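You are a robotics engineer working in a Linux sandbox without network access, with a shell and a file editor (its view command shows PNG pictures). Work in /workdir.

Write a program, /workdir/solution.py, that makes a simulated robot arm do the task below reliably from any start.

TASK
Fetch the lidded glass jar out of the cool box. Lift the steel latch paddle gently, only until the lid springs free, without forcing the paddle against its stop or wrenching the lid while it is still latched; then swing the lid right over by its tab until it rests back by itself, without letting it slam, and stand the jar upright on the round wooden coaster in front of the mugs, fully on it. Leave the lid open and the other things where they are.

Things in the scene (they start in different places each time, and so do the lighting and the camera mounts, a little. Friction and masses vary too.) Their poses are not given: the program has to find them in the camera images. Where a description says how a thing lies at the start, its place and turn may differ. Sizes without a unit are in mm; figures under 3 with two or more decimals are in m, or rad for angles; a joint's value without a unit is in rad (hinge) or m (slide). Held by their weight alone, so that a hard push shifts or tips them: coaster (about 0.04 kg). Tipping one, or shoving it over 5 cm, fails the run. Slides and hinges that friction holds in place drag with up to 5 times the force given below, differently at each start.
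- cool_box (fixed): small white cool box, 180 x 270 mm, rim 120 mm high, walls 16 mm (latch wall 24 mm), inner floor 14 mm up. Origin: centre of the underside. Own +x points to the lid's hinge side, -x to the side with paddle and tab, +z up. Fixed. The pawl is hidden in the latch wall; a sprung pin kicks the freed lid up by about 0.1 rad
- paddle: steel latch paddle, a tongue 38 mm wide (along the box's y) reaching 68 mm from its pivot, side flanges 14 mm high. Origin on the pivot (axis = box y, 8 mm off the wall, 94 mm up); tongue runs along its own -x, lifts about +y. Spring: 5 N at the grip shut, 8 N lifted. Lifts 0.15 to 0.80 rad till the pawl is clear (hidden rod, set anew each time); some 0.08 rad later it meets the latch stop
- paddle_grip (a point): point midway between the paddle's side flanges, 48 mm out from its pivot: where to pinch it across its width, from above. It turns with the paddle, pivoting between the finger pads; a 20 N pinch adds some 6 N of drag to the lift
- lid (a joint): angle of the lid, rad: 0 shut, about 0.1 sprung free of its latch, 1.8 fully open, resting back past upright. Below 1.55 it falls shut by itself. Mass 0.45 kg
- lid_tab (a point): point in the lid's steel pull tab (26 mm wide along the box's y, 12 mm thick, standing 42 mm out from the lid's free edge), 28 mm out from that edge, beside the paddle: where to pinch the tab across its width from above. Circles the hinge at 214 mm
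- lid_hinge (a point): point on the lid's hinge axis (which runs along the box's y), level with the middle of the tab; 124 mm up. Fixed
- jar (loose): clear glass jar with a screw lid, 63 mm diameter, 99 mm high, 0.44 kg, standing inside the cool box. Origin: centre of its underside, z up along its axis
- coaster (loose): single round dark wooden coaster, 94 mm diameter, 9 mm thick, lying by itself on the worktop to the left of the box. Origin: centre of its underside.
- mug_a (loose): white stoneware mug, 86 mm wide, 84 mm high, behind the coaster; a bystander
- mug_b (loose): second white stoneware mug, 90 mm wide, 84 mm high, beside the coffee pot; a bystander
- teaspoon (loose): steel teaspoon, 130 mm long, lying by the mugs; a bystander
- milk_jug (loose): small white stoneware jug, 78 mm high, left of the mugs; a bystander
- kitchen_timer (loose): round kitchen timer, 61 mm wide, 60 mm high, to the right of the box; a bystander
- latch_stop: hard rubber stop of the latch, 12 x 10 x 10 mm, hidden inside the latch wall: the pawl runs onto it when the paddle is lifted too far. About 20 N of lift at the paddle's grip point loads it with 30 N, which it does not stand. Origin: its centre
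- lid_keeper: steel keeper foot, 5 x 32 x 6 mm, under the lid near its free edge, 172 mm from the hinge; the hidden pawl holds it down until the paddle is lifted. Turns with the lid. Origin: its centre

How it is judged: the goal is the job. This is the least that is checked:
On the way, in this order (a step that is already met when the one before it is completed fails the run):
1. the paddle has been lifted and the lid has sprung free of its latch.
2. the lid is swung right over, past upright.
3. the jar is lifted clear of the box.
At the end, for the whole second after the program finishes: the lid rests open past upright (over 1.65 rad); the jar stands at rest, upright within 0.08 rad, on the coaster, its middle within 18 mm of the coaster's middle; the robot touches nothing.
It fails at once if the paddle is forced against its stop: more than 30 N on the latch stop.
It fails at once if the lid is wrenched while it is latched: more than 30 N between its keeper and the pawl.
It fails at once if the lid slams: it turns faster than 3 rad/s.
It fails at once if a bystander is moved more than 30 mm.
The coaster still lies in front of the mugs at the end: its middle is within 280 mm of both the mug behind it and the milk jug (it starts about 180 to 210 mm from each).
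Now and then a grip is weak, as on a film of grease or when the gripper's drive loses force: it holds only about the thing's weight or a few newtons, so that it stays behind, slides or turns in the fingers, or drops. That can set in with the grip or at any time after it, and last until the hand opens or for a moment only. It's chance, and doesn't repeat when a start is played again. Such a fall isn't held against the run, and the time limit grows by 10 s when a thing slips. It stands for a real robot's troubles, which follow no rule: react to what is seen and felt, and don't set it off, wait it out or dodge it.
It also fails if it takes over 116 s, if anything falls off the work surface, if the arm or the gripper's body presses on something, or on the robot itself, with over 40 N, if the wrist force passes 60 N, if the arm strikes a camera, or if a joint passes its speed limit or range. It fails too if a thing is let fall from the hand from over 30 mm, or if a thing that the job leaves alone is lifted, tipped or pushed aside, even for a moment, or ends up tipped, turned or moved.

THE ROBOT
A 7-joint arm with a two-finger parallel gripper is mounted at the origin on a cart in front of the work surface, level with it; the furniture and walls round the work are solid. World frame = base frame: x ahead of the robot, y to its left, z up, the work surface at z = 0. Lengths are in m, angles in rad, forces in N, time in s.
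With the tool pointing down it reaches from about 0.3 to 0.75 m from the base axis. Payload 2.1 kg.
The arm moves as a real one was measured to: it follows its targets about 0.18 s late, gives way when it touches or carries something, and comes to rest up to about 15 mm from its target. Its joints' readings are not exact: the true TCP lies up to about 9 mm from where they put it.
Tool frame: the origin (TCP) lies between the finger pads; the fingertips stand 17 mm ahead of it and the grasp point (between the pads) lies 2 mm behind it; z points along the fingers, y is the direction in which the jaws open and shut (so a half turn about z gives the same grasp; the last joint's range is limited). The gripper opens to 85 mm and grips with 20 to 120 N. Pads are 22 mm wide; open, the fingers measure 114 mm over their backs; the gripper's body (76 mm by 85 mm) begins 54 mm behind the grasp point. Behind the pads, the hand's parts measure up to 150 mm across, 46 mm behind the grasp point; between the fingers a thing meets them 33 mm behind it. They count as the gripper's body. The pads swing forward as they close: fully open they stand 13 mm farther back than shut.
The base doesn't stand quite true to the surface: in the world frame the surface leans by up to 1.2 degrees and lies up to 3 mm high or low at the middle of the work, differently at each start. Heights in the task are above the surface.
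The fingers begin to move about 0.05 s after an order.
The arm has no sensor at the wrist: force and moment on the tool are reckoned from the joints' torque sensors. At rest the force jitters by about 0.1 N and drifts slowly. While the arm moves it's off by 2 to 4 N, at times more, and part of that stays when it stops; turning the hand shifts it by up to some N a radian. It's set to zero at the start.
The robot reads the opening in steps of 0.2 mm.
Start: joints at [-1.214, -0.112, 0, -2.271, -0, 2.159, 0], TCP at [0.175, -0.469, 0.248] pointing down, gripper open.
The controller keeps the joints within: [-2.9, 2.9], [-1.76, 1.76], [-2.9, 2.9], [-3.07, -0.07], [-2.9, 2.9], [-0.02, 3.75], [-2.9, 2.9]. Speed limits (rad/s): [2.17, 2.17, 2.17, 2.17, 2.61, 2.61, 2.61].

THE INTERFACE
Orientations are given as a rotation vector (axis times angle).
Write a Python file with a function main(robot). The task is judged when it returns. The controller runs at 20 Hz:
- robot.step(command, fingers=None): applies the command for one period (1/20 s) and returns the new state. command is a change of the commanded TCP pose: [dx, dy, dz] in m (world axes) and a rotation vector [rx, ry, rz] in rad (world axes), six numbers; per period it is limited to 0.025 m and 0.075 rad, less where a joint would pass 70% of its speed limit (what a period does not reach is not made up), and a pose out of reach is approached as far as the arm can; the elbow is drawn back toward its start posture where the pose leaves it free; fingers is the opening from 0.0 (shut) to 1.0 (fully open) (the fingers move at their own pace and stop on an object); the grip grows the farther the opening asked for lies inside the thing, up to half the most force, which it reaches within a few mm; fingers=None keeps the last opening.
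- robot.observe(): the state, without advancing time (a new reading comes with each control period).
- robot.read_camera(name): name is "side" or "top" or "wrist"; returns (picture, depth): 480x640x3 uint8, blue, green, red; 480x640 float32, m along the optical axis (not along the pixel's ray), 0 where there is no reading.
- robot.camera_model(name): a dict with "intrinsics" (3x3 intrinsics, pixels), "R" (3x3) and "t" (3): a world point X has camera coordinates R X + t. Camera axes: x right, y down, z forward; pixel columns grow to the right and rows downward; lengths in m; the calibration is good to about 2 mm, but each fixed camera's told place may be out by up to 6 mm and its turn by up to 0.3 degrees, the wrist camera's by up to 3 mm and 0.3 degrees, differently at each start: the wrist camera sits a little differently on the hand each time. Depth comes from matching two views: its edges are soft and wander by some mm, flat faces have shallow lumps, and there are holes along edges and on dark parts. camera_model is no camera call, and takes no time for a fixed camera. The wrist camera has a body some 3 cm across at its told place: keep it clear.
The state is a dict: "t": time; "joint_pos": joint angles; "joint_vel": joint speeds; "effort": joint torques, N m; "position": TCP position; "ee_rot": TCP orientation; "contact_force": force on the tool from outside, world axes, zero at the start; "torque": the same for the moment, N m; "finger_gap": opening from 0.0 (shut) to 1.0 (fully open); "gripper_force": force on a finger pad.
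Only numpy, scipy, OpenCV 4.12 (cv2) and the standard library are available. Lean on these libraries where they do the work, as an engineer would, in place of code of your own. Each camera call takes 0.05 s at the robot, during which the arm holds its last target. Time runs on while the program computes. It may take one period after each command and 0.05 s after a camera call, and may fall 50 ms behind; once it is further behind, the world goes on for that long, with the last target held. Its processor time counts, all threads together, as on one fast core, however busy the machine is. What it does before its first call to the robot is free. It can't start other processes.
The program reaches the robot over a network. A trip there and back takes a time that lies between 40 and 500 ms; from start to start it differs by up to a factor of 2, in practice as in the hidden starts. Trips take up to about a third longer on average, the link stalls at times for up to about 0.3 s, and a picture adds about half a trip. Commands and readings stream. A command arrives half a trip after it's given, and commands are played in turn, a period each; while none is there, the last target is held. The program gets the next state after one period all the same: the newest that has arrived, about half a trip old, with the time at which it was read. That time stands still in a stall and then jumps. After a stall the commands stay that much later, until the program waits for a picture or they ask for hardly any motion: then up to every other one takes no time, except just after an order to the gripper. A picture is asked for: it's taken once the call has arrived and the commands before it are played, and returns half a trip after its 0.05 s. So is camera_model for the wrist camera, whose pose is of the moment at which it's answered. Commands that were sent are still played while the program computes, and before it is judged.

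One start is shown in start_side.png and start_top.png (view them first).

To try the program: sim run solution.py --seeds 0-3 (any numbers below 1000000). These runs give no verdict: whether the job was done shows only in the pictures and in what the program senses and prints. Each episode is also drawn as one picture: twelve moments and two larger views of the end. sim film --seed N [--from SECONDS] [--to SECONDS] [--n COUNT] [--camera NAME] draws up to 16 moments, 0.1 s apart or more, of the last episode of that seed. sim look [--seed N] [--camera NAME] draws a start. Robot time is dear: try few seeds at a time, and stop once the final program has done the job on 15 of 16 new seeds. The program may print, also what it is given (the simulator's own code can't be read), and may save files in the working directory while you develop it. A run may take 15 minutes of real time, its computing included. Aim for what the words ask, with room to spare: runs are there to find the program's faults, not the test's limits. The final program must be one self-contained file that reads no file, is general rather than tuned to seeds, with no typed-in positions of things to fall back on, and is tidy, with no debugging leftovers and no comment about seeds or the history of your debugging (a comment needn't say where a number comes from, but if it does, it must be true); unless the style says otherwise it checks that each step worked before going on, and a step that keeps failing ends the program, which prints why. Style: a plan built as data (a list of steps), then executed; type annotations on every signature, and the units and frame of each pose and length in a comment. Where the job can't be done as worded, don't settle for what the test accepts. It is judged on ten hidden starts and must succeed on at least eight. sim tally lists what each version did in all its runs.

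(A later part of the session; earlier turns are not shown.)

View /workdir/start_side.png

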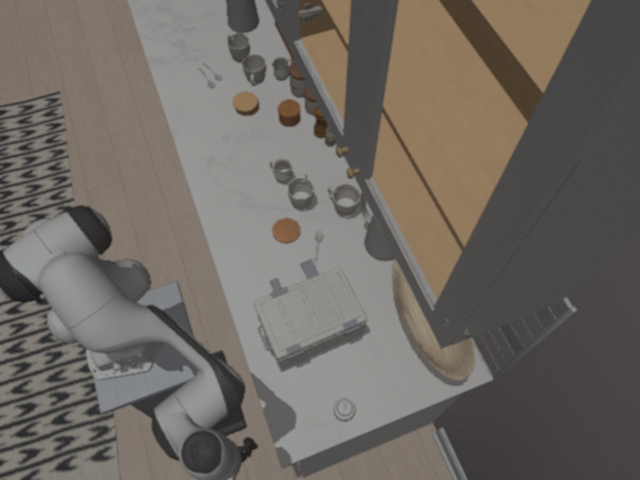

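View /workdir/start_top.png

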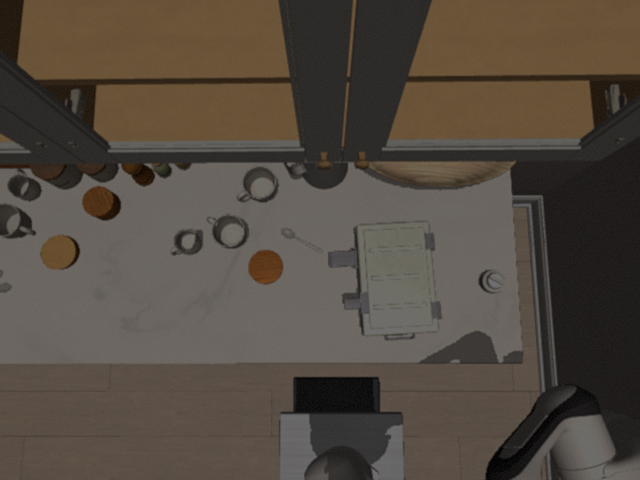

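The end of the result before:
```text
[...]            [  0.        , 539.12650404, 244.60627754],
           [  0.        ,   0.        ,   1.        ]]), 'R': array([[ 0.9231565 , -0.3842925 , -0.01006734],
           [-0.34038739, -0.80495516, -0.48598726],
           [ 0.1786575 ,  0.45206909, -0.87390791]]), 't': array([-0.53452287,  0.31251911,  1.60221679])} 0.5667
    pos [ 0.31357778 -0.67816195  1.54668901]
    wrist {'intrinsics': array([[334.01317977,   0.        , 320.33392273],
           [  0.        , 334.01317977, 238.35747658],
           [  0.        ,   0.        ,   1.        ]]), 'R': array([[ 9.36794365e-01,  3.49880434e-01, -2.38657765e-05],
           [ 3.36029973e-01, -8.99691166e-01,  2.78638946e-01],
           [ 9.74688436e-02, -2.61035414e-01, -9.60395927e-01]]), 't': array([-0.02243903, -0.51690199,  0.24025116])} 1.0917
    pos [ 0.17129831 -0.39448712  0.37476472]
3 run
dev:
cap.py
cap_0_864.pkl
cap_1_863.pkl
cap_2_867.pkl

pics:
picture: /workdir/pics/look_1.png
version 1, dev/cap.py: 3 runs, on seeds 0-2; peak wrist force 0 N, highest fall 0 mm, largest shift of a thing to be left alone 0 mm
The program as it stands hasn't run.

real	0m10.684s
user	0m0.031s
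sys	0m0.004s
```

```bash
cd /workdir; cat > dev/v.py <<'E'
import pickle,glob,numpy as np,cv2
def cloud(d,m):
    K=m['intrinsics'];v,u=np.mgrid[:480,:640]
    P=np.stack([(u-K[0,2])/K[0,0]*d,(v-K[1,2])/K[1,1]*d,d],-1)
    return (P-m['t'])@m['R']
if __name__=='__main__':
  rows=[]
  for f in sorted(glob.glob('dev/cap_*.pkl')):
    D=pickle.load(open(f,'rb'))
    (im,d),m=D['top'];P=cloud(d,m)
    h=cv2.applyColorMap(np.clip((P[...,2]+.02)/.18*255,0,255).astype(np.uint8),cv2.COLORMAP_TURBO);h[d==0]=0
    rows.append(cv2.resize(np.hstack([im[150:380,150:540],h[150:380,150:540]]),None,fx=2,fy=2,interpolation=cv2.INTER_CUBIC))
  cv2.imwrite('dev/a.png',np.vstack(rows))
E
python3 dev/v.py; ls pics
```

View /workdir/dev/a.png

View /workdir/pics/look_1.png

```text
look_1.png
```

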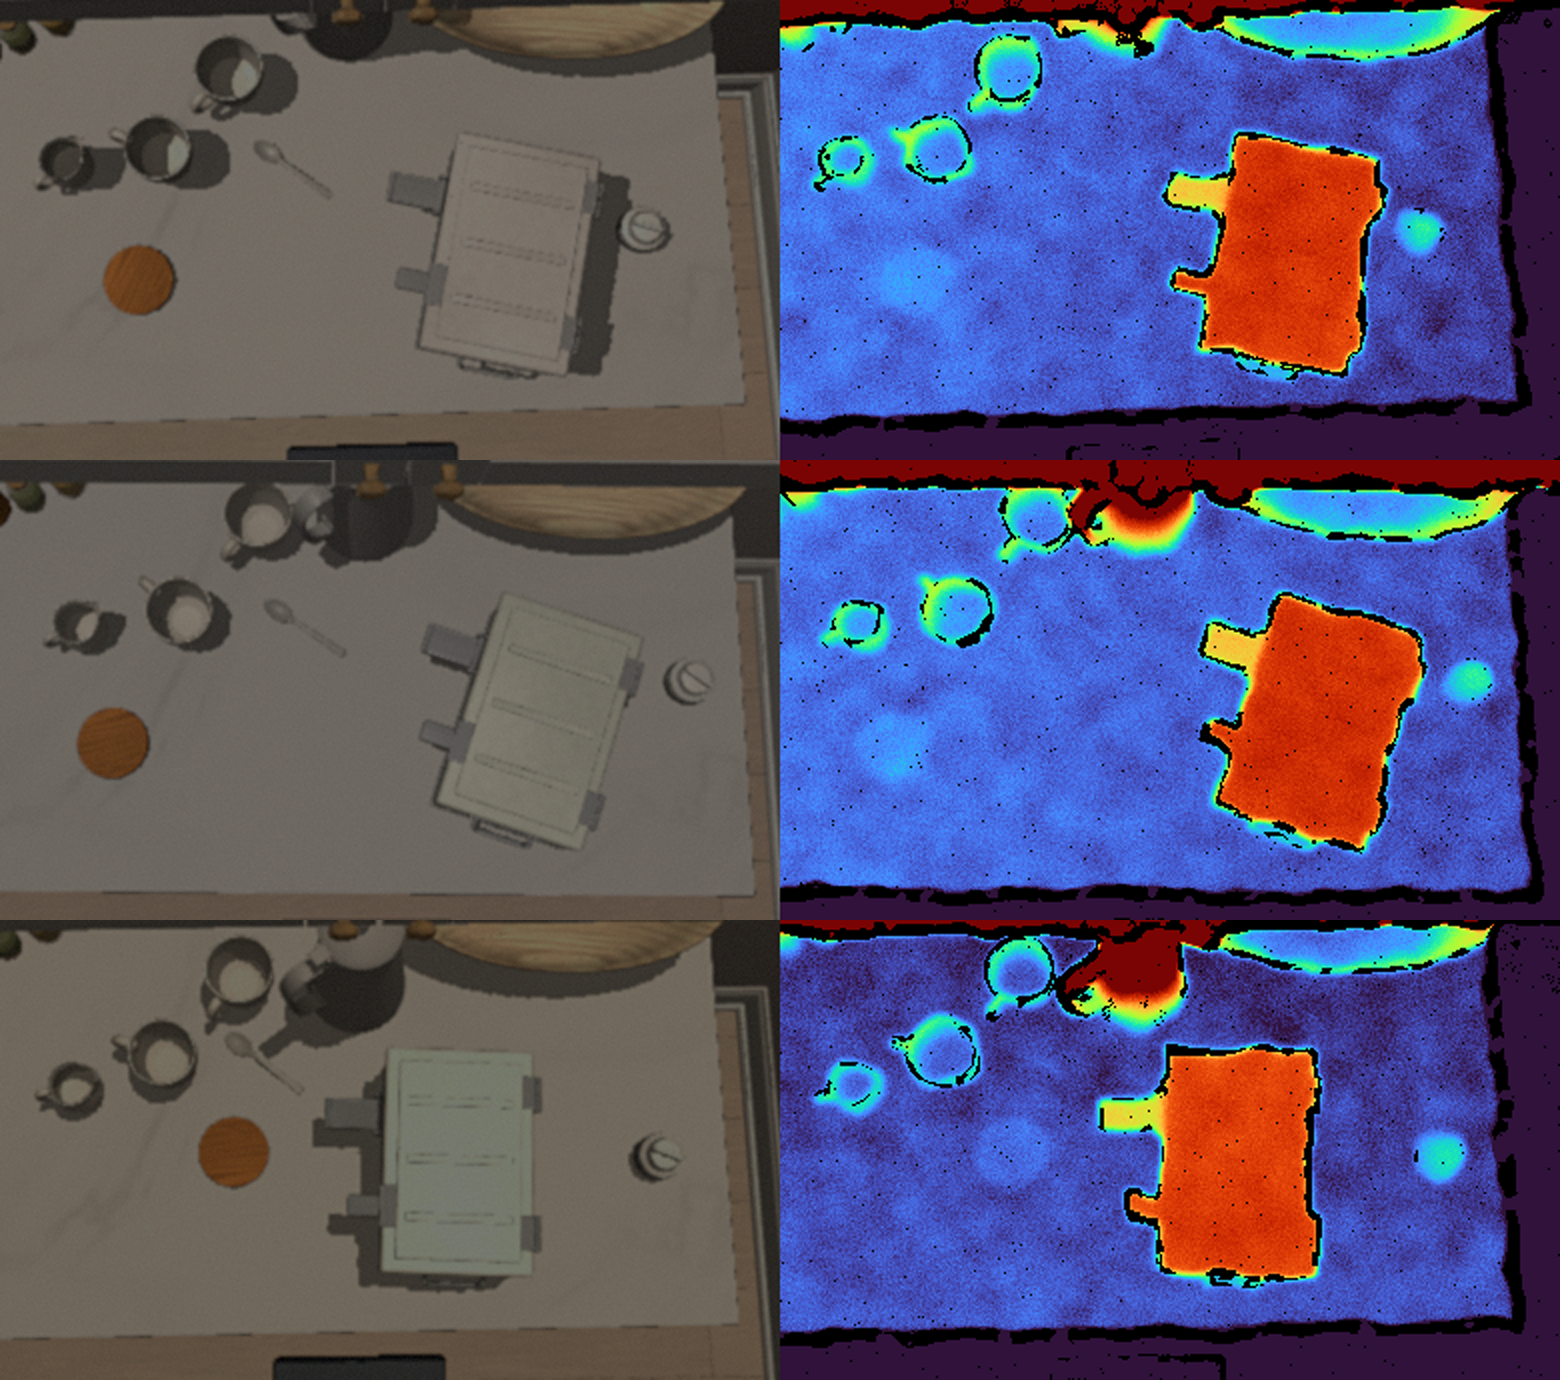

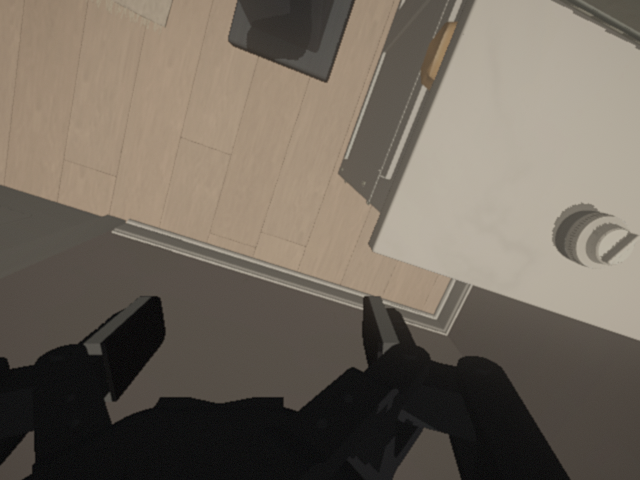

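```bash
cd /workdir; cat > dev/g.py <<'E'
import pickle,glob,numpy as np,cv2
from v import cloud
for f in sorted(glob.glob('cap_*.pkl')):
    D=pickle.load(open(f,'rb'))
    (im,d),m=D['top'];P=cloud(d,m);ok=d>0
    X,Y,Z=P[...,0],P[...,1],P[...,2]
    t=ok&(abs(Z)<.025)&(X>.3)&(X<.75)&(Y>-.4)&(Y<.5)
    Q=P[t]
    for tol in(.02,.008,.005,.004):
        c=np.linalg.lstsq(np.c_[Q[:,:2],np.ones(len(Q))],Q[:,2],rcond=None)[0]
        Q=P[t][abs(P[t][:,:2]@c[:2]+c[2]-P[t][:,2])<tol]
    H=Z-(P[...,:2]@c[:2]+c[2]); print(c, H[t].std())
    k=(ok&(H>.12)&(H<.16)&(X<.75)).astype(np.uint8)
    k=cv2.morphologyEx(k,cv2.MORPH_CLOSE,np.ones((3,3)));k=cv2.morphologyEx(k,cv2.MORPH_OPEN,np.ones((21,21)))
    k=(k>0)&ok
    print(cv2.minAreaRect(P[k][:,:2].astype(np.float32)),np.median(H[k]))
    hi=ok&(H>.3)&(abs(Y)<.4)&(X>.4)
    print('cab',np.percentile(X[hi],[.1,1,5]),np.percentile(Z[hi&(X<.76)],[.1,1,5,50]))
    hi=ok&(H>.3)&(Y<-.3)&(X>.3);print('wall',np.percentile(Y[hi&(X<.65)],[50,99]) if (hi&(X<.65)).any() else None)
    s=ok&(abs(H)<.01);print('table x',np.percentile(X[s],.2),'y',np.percentile(Y[s],.2))
    (im,d),m=D['side'];P=cloud(d,m);hi=(d>0)&(P[...,2]>.3)&(abs(P[...,1])<.4)&(P[...,0]>.5)
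    print('cab side',np.percentile(P[hi][:,0],[.1,1,5]),np.percentile(P[hi&(P[...,0]<.76)][:,2],[.1,1,5,50]))
E
cd dev; python3 g.py
```

```text
[ 0.00386916  0.0167368  -0.00409983] 0.005433507808728997
((0.47963523864746094, -0.16091081500053406), (0.18769147992134094, 0.2689802944660187), 78.21723937988281) 0.14137047915109627
cab [0.64009296 0.65511723 0.65658697] [0.47922893 0.53635869 0.54216289 0.77143628]
wall None
table x -0.016006516163803993 y -0.4660803298488518
cab side [0.65279285 0.6551482  0.65851889] [0.38291237 0.52705822 0.53725866 0.76847225]
[ 0.00033445  0.01047729 -0.00010776] 0.00505782691296313
((0.4964814782142639, -0.18327665328979492), (0.19558130204677582, 0.27522504329681396), 72.28801727294922) 0.14013578305469776
cab [0.63967935 0.65891004 0.66080465] [0.41437513 0.53416186 0.54378811 0.77367597]
wall None
table x 0.012420262031830104 y -0.4694161345040369
cab side [0.64329359 0.6505084  0.65323095] [0.36816788 0.52649718 0.54462182 0.77142274]
[-0.01771056  0.00357785  0.00206927] 0.006260003778931749
((0.48275572061538696, -0.09424788504838943), (0.18119828402996063, 0.2651742994785309), 88.30484008789062) 0.14025717610768232
cab [0.64400172 0.66143553 0.66425783] [0.42919837 0.52416736 0.53544489 0.76514695]
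wall None
table x -0.02629723646202587 y -0.460263000902506
cab side [0.66077724 0.66708797 0.67037438] [0.34705919 0.5180864  0.53882382 0.76932343]
```

```bash
cd /workdir; cat > dev/ex1.py <<'E'
import numpy as np, pickle, time, os, cv2
from scipy.spatial.transform import Rotation as Rot
def cloud(d,m):
    K=m['intrinsics'];v,u=np.mgrid[:480,:640]
    P=np.stack([(u-K[0,2])/K[0,0]*d,(v-K[1,2])/K[1,1]*d,d],-1)
    return (P-m['t'])@m['R']
def main(robot):
    s=robot.observe(); log=[]; pics=[]
    im,d=robot.read_camera('top');m=robot.camera_model('top');P=cloud(d,m);pics.append(('top',im,d,m,s))
    k=((d>0)&(P[...,2]>.115)&(P[...,2]<.165)&(P[...,0]<.75)).astype(np.uint8)
    k=cv2.morphologyEx(k,cv2.MORPH_CLOSE,np.ones((3,3)));k=cv2.morphologyEx(k,cv2.MORPH_OPEN,np.ones((31,31)))
    c,wh,a=cv2.minAreaRect(P[(k>0)&(d>0)][:,:2].astype(np.float32));a=np.radians(a)
    if wh[0]>wh[1]:a+=np.pi/2
    if np.sin(a)>0:a+=np.pi
    B=Rot.from_euler('z',a);c=np.r_[c,0];R=B*Rot.from_euler('x',np.pi);print(c,a)
    C={'p':s['position'].copy(),'R':Rot.from_rotvec(s['ee_rot'])}
    def step(cm,f=None):
        s=robot.step(cm,f);log.append((s,C['p'].copy(),C['R'].as_rotvec()));return s
    def move(p,R,T,f=None):
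        n=int(T*20);p0=C['p'].copy();w=(R*C['R'].inv()).as_rotvec();u0=0
        for i in range(1,n+1):
            u=i/n;u=u*u*(3-2*u);C['p']=p0+u*(p-p0);step(np.r_[(p-p0)*(u-u0),w*(u-u0)],f);u0=u
        C['R']=R
        for i in range(20):s=step(np.zeros(6))
        print(round(s['t'],2),'err',((s['position']-p)*1e3).round(1),(Rot.from_rotvec(s['ee_rot'])*R.inv()).as_rotvec().round(4),s['contact_force'].round(1),s['joint_pos'].round(2),s['finger_gap'])
    def pic():
        im,d=robot.read_camera('wrist');m=robot.camera_model('wrist');pics.append(('wrist',im,d,m,robot.observe()))
    W=lambda *x:c+B.apply(x)
    move(W(-.10,0,.26),R,2.5);pic()
    move(W(-.13,0,.20),R,1);pic()
    move(W(-.146,.06,.16),R,1);pic()
    move(W(-.146,.06,.162),R,.2,.6);pic()
    move(W(-.146,.06,.164),R,.2,.45);pic()
    move(W(-.146,.06,.166),R,.2,.3);pic()
    move(W(-.146,.06,.168),R,.2,.0);pic()
    move(W(-.146,.06,.166),R,.2,1.)
    move(W(-.146,.06,.164),R,.2)
    move(W(-.12,-.06,.19),R,1);pic()
    move(W(-.3,0,.2),R,1.5);pic()
    pickle.dump((pics,log,c,a),open(f'/workdir/dev/ex1_{a:.2f}.pkl','wb'))
E
sim run dev/ex1.py --seeds 0-1; ls dev
```

```text
seed 0: ran (27.19 s)
  peaks (forces smoothed over 0.04 s; joint_speed as a share of its limit): {'wrist_N': 0.86, 'joint_speed': 0.38}
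  printed:
    [ 0.4973706  -0.18126893  0.        ] 4.434302897781106
    3.77 err [-3.4  2.4 -0.5] [ 0.0094 -0.0154  0.0089] [ 3.  -1.7 -0.7] [-0.56 -0.06  0.39 -2.17  0.04  2.14  1.65] 0.9992037470725995
    6.44 err [1.1 2.2 2.5] [0.018  0.0069 0.0082] [ 3.6 -1.3 -1. ] [-0.32  0.06  0.22 -2.19  0.01  2.24  1.73] 0.9992037470725995
    9.12 err [-6.1  2.8  0.7] [0.0153 0.0015 0.009 ] [ 2.4 -1.7 -0.1] [-0.2   0.26  0.11 -2.03 -0.02  2.29  1.75] 0.9992037470725995
    11.03 err [-5.   1.3 -0.4] [0.0064 0.0001 0.0093] [ 2.7 -1.7  0.1] [-0.17  0.26  0.07 -2.03 -0.02  2.29  1.75] 0.5991569086651053
    12.88 err [-3.8  0.3 -1.4] [ 0.0008 -0.0019  0.0094] [ 2.5 -1.3 -0.2] [-0.15  0.26  0.05 -2.02 -0.02  2.29  1.75] 0.44936768149882905
    14.75 err [-2.7 -0.3 -2.3] [-0.0027 -0.004   0.0095] [ 2.1 -1.6 -0.4] [-0.14  0.26  0.04 -2.02 -0.02  2.29  1.75] 0.29957845433255265
    16.62 err [-1.5 -0.7 -3.2] [-0.0051 -0.0064  0.0095] [ 2.  -1.  -0.3] [-0.13  0.26  0.03 -2.02 -0.02  2.29  1.75] 0.0
    18.52 err [-1.6 -0.9 -1.3] [-0.0063 -0.0062  0.0096] [ 2.1 -1.2 -0.3] [-0.12  0.26  0.03 -2.02 -0.02  2.29  1.75] 0.9992037470725995
    19.7 err [-1.6 -1.   0.7] [-0.0071 -0.0061  0.0095] [ 2.3 -1.1 -0.7] [-0.12  0.26  0.03 -2.02 -0.02  2.29  1.75] 0.9992037470725995
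    21.73 err [ 5.1 -2.2 -1. ] [-0.0127  0.0161  0.0035] [ 3.  -0.9  0.2] [-0.12 -0.07  0.02 -2.39 -0.02  2.3   1.75] 0.9992037470725995
    24.97 err [-3.7 -0.3 -0.3] [ 0.0093 -0.0098  0.0123] [ 2.6 -2.2  0.2] [ 0.08  0.19  0.11 -2.04 -0.02  2.23  2.03] 0.9992037470725995
seed 1: ran (27.52 s)
  peaks (forces smoothed over 0.04 s; joint_speed as a share of its limit): {'wrist_N': 1.0, 'joint_speed': 0.35}
  printed:
    [ 0.48261902 -0.09156711  0.        ] 4.684654421318442
    3.77 err [-6.   0.6  0.1] [ 0.008  -0.0001  0.0078] [-1.   1.1 -0.5] [-0.47 -0.21  0.47 -2.32  0.12  2.13  1.52] 0.9992037470725995
    6.49 err [1.1 2.1 3.5] [0.0166 0.0087 0.0077] [-2.7 -0.   0.3] [-0.19 -0.08  0.26 -2.36  0.05  2.27  1.63] 0.9992037470725995
    9.22 err [-6.1  1.2  0.5] [0.0145 0.0047 0.0084] [-2.1  0.1  0.5] [-0.04  0.14  0.14 -2.21 -0.01  2.35  1.69] 0.9992037470725995
    11.13 err [-4.7  0.4 -0.7] [0.0088 0.002  0.0085] [-1.4  0.6  0.5] [-0.    0.14  0.1  -2.21 -0.01  2.35  1.69] 0.5991569086651053
    13.07 err [-3.4 -0.  -1.7] [ 0.0051 -0.0008  0.0087] [-1.5  0.4  1.3] [ 0.03  0.14  0.07 -2.21 -0.01  2.35  1.69] 0.44936768149882905
    14.99 err [-2.2 -0.3 -2.7] [ 0.003  -0.0035  0.0088] [-1.9  0.7  0.8] [ 0.04  0.14  0.05 -2.2  -0.01  2.35  1.69] 0.29957845433255265
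    17.0 err [-1.  -0.4 -3.7] [ 0.0016 -0.006   0.0089] [-2.3  0.4  0.9] [ 0.06  0.14  0.04 -2.2  -0.01  2.35  1.69] 0.0
    18.93 err [-1.  -0.6 -1.7] [ 0.0006 -0.0061  0.0089] [-2.3  0.1  1.1] [ 0.06  0.14  0.03 -2.2  -0.01  2.35  1.69] 0.9992037470725995
    20.13 err [-1.  -0.7  0.3] [-0.     -0.0061  0.0088] [-2.2 -0.2  0.9] [ 0.07  0.14  0.03 -2.2  -0.01  2.35  1.69] 0.9992037470725995
    22.12 err [ 7.7  2.1 -1.8] [-0.0062  0.0034 -0.0102] [-0.6  0.3  0.6] [ 0.07 -0.21  0.01 -2.55 -0.01  2.33  1.69] 0.9992037470725995
    25.38 err [-2.4 -2.2 -0.7] [ 0.0064 -0.0104  0.013 ] [-0.5 -0.   0.3] [ 0.27  0.03  0.13 -2.24 -0.    2.28  1.99] 0.9992037470725995
seed 0 drawn, picture: /workdir/pics/film_5_0.png
seed 1 drawn, picture: /workdir/pics/film_5_1.png
2 run
a.png
cap.py
cap_0_864.pkl
cap_1_863.pkl
cap_2_867.pkl
ex1.py
ex1_4.43.pkl
ex1_4.68.pkl
g.py
v.py
```

```bash
cd /workdir/dev; cat > w.py <<'E'
import pickle,sys,numpy as np,cv2
from v import cloud
pics,log,c,a=pickle.load(open(sys.argv[1],'rb'))
rows=[]
for i in map(int,sys.argv[2:]):
    n,im,d,m,s=pics[i];P=cloud(d,m)
    h=cv2.applyColorMap(np.clip((P[...,2]+.02)/.22*255,0,255).astype(np.uint8),cv2.COLORMAP_TURBO);h[d==0]=0
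    rows.append(np.hstack([im,h]))
cv2.imwrite('a.png',np.vstack(rows))
E
python3 w.py ex1_4.43.pkl 1 2 3 7; cp a.png b.png; python3 w.py ex1_4.68.pkl 1 5 8 9
```

View /workdir/dev/b.png

View /workdir/dev/a.png

View /workdir/pics/film_5_0.png

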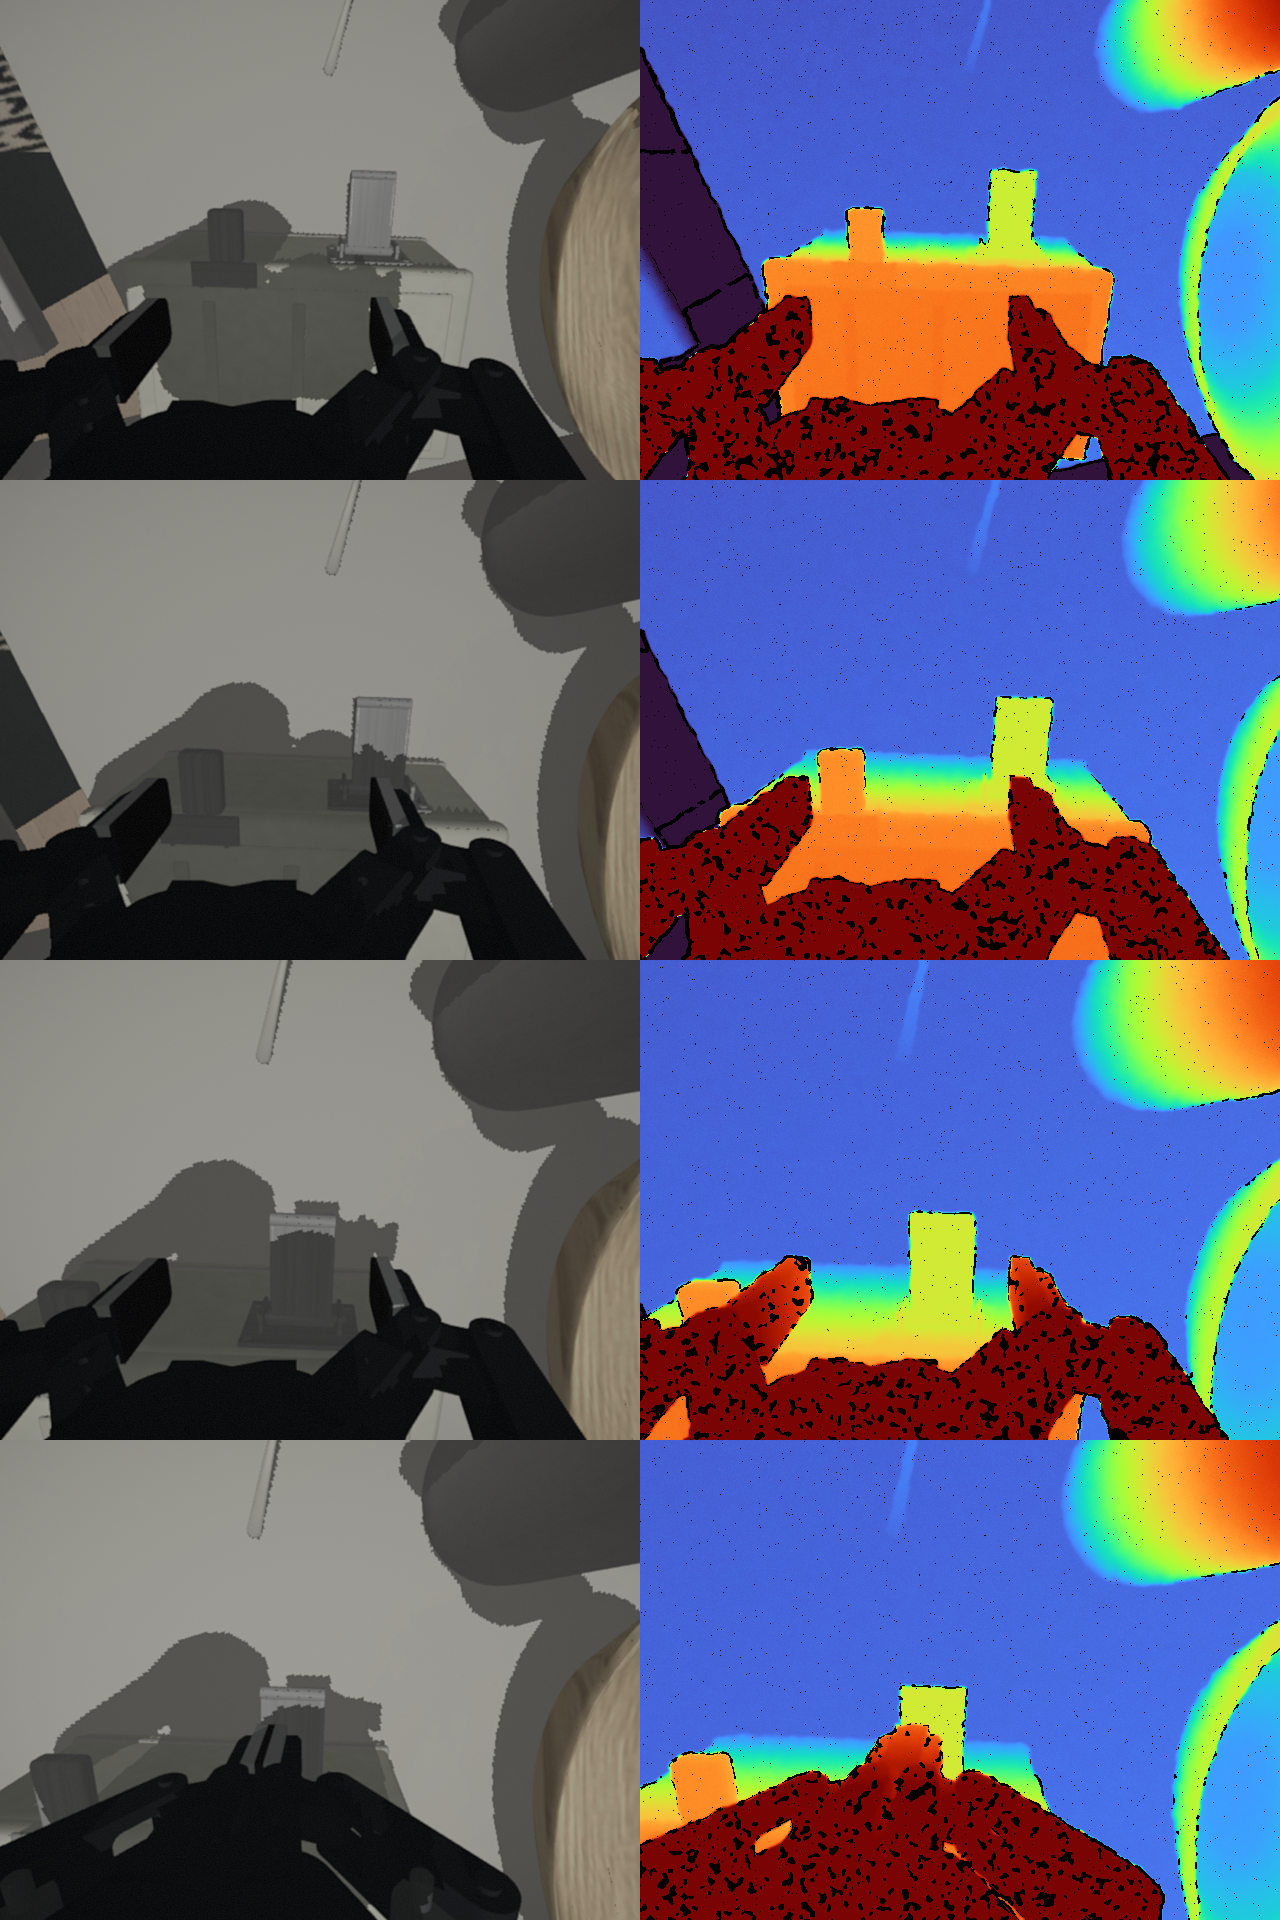

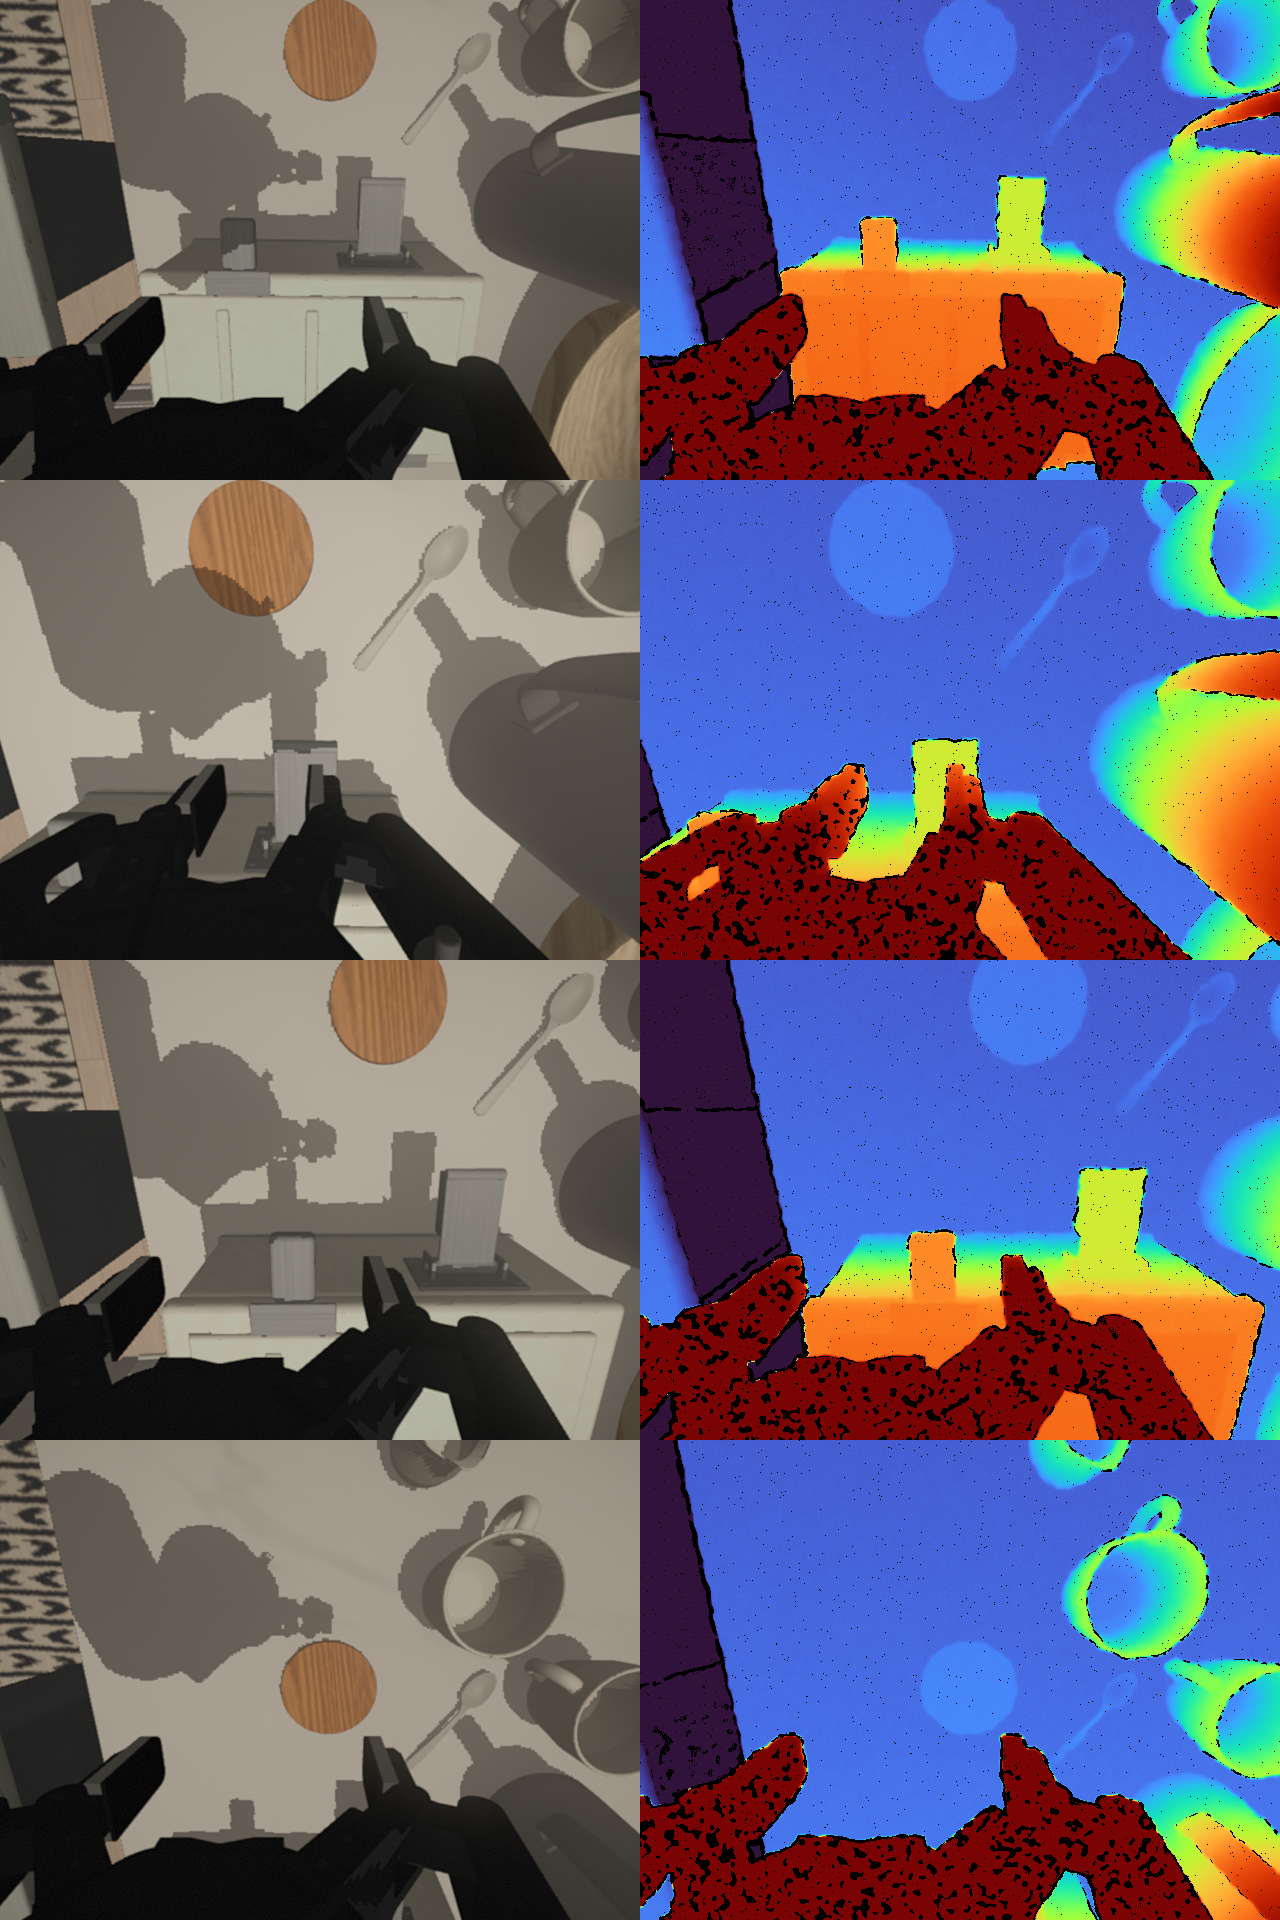

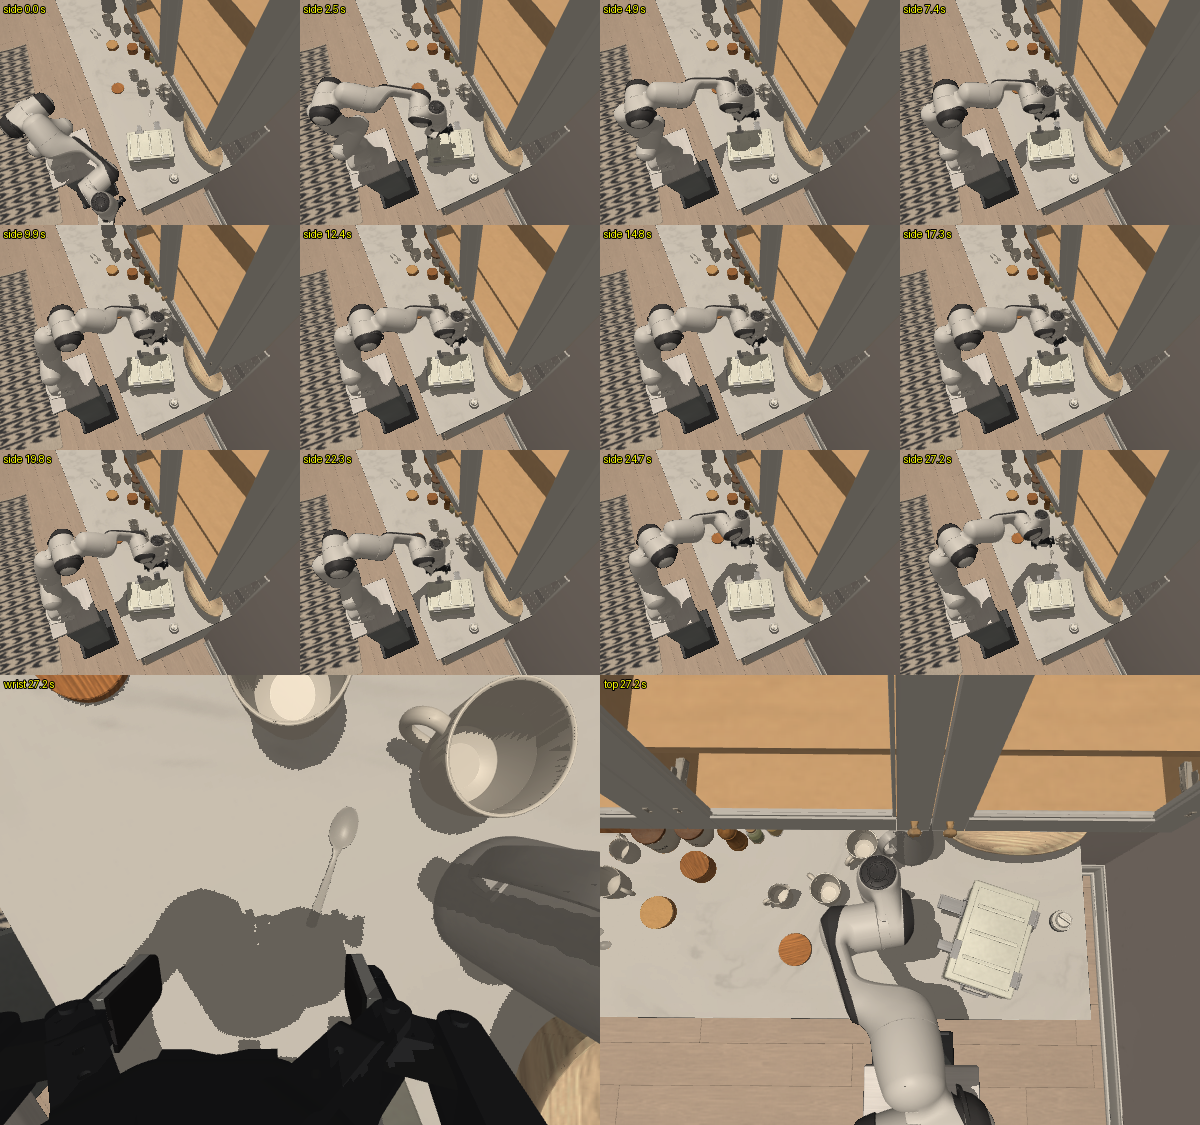

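```bash
cd /workdir/dev; cat > o.py <<'E'
import pickle,sys,numpy as np,cv2
from v import cloud
from scipy.spatial.transform import Rotation as Rot
import matplotlib; matplotlib.use('Agg'); import matplotlib.pyplot as plt
fig,ax=plt.subplots(4,3,figsize=(20,20))
for j,f in enumerate(['ex1_4.43.pkl','ex1_4.68.pkl']):
    pics,log,c,a=pickle.load(open(f,'rb'));B=Rot.from_euler('z',a)
    for i,col in((1,'r'),(3,'b'),(8,'g')):
        n,im,d,m,s=pics[i];P=cloud(d,m)[d>0];Q=B.inv().apply(P-c)
        T=Rot.from_rotvec(s['ee_rot']).inv().apply(P-s['position'])
        k=(T[:,2]>.02)&(Q[:,2]>.085)&(Q[:,2]<.16)&(abs(Q[:,1])<.15)&(Q[:,0]>-.2)
        ax[2*j,0].plot(Q[k,1],Q[k,0],col+',')
        for yy,cc in((.06,1),(-.06,2)):
            k=(T[:,2]>.02)&(abs(Q[:,1]-yy)<.008)&(Q[:,0]>-.2)&(Q[:,0]<0)
            ax[2*j,cc].plot(Q[k,0],Q[k,2],col+',')
    for i,col in((1,'r'),(5,'b'),(7,'g')):
        n,im,d,m,s=pics[i];P=cloud(d,m)[d>0]
        R=Rot.from_rotvec(s['ee_rot']);T=R.inv().apply(P-s['position'])
        print(R.inv().apply(-m['R'].T@m['t']-s['position']), (R.inv()*Rot.from_matrix(m['R'].T)).as_rotvec())
        k=(T[:,2]<.03)&(T[:,2]>-.04)&(abs(T[:,1])<.08)&(abs(T[:,0])<.05)
        ax[2*j+1,0].plot(T[k,1],T[k,2],col+',');ax[2*j+1,1].plot(T[k,1],T[k,0],col+',');ax[2*j+1,2].plot(T[k,0],T[k,2],col+',')
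for a in ax.flat:a.set_aspect('equal');a.grid()
plt.tight_layout();plt.savefig('a.png',dpi=90)
E
python3 o.py
```

View /workdir/dev/a.png

```text
Traceback (most recent call last):
  File "/workdir/dev/o.py", line 4, in <module>
    import matplotlib; matplotlib.use('Agg'); import matplotlib.pyplot as plt
    ^^^^^^^^^^^^^^^^^
ModuleNotFoundError: No module named 'matplotlib'
```

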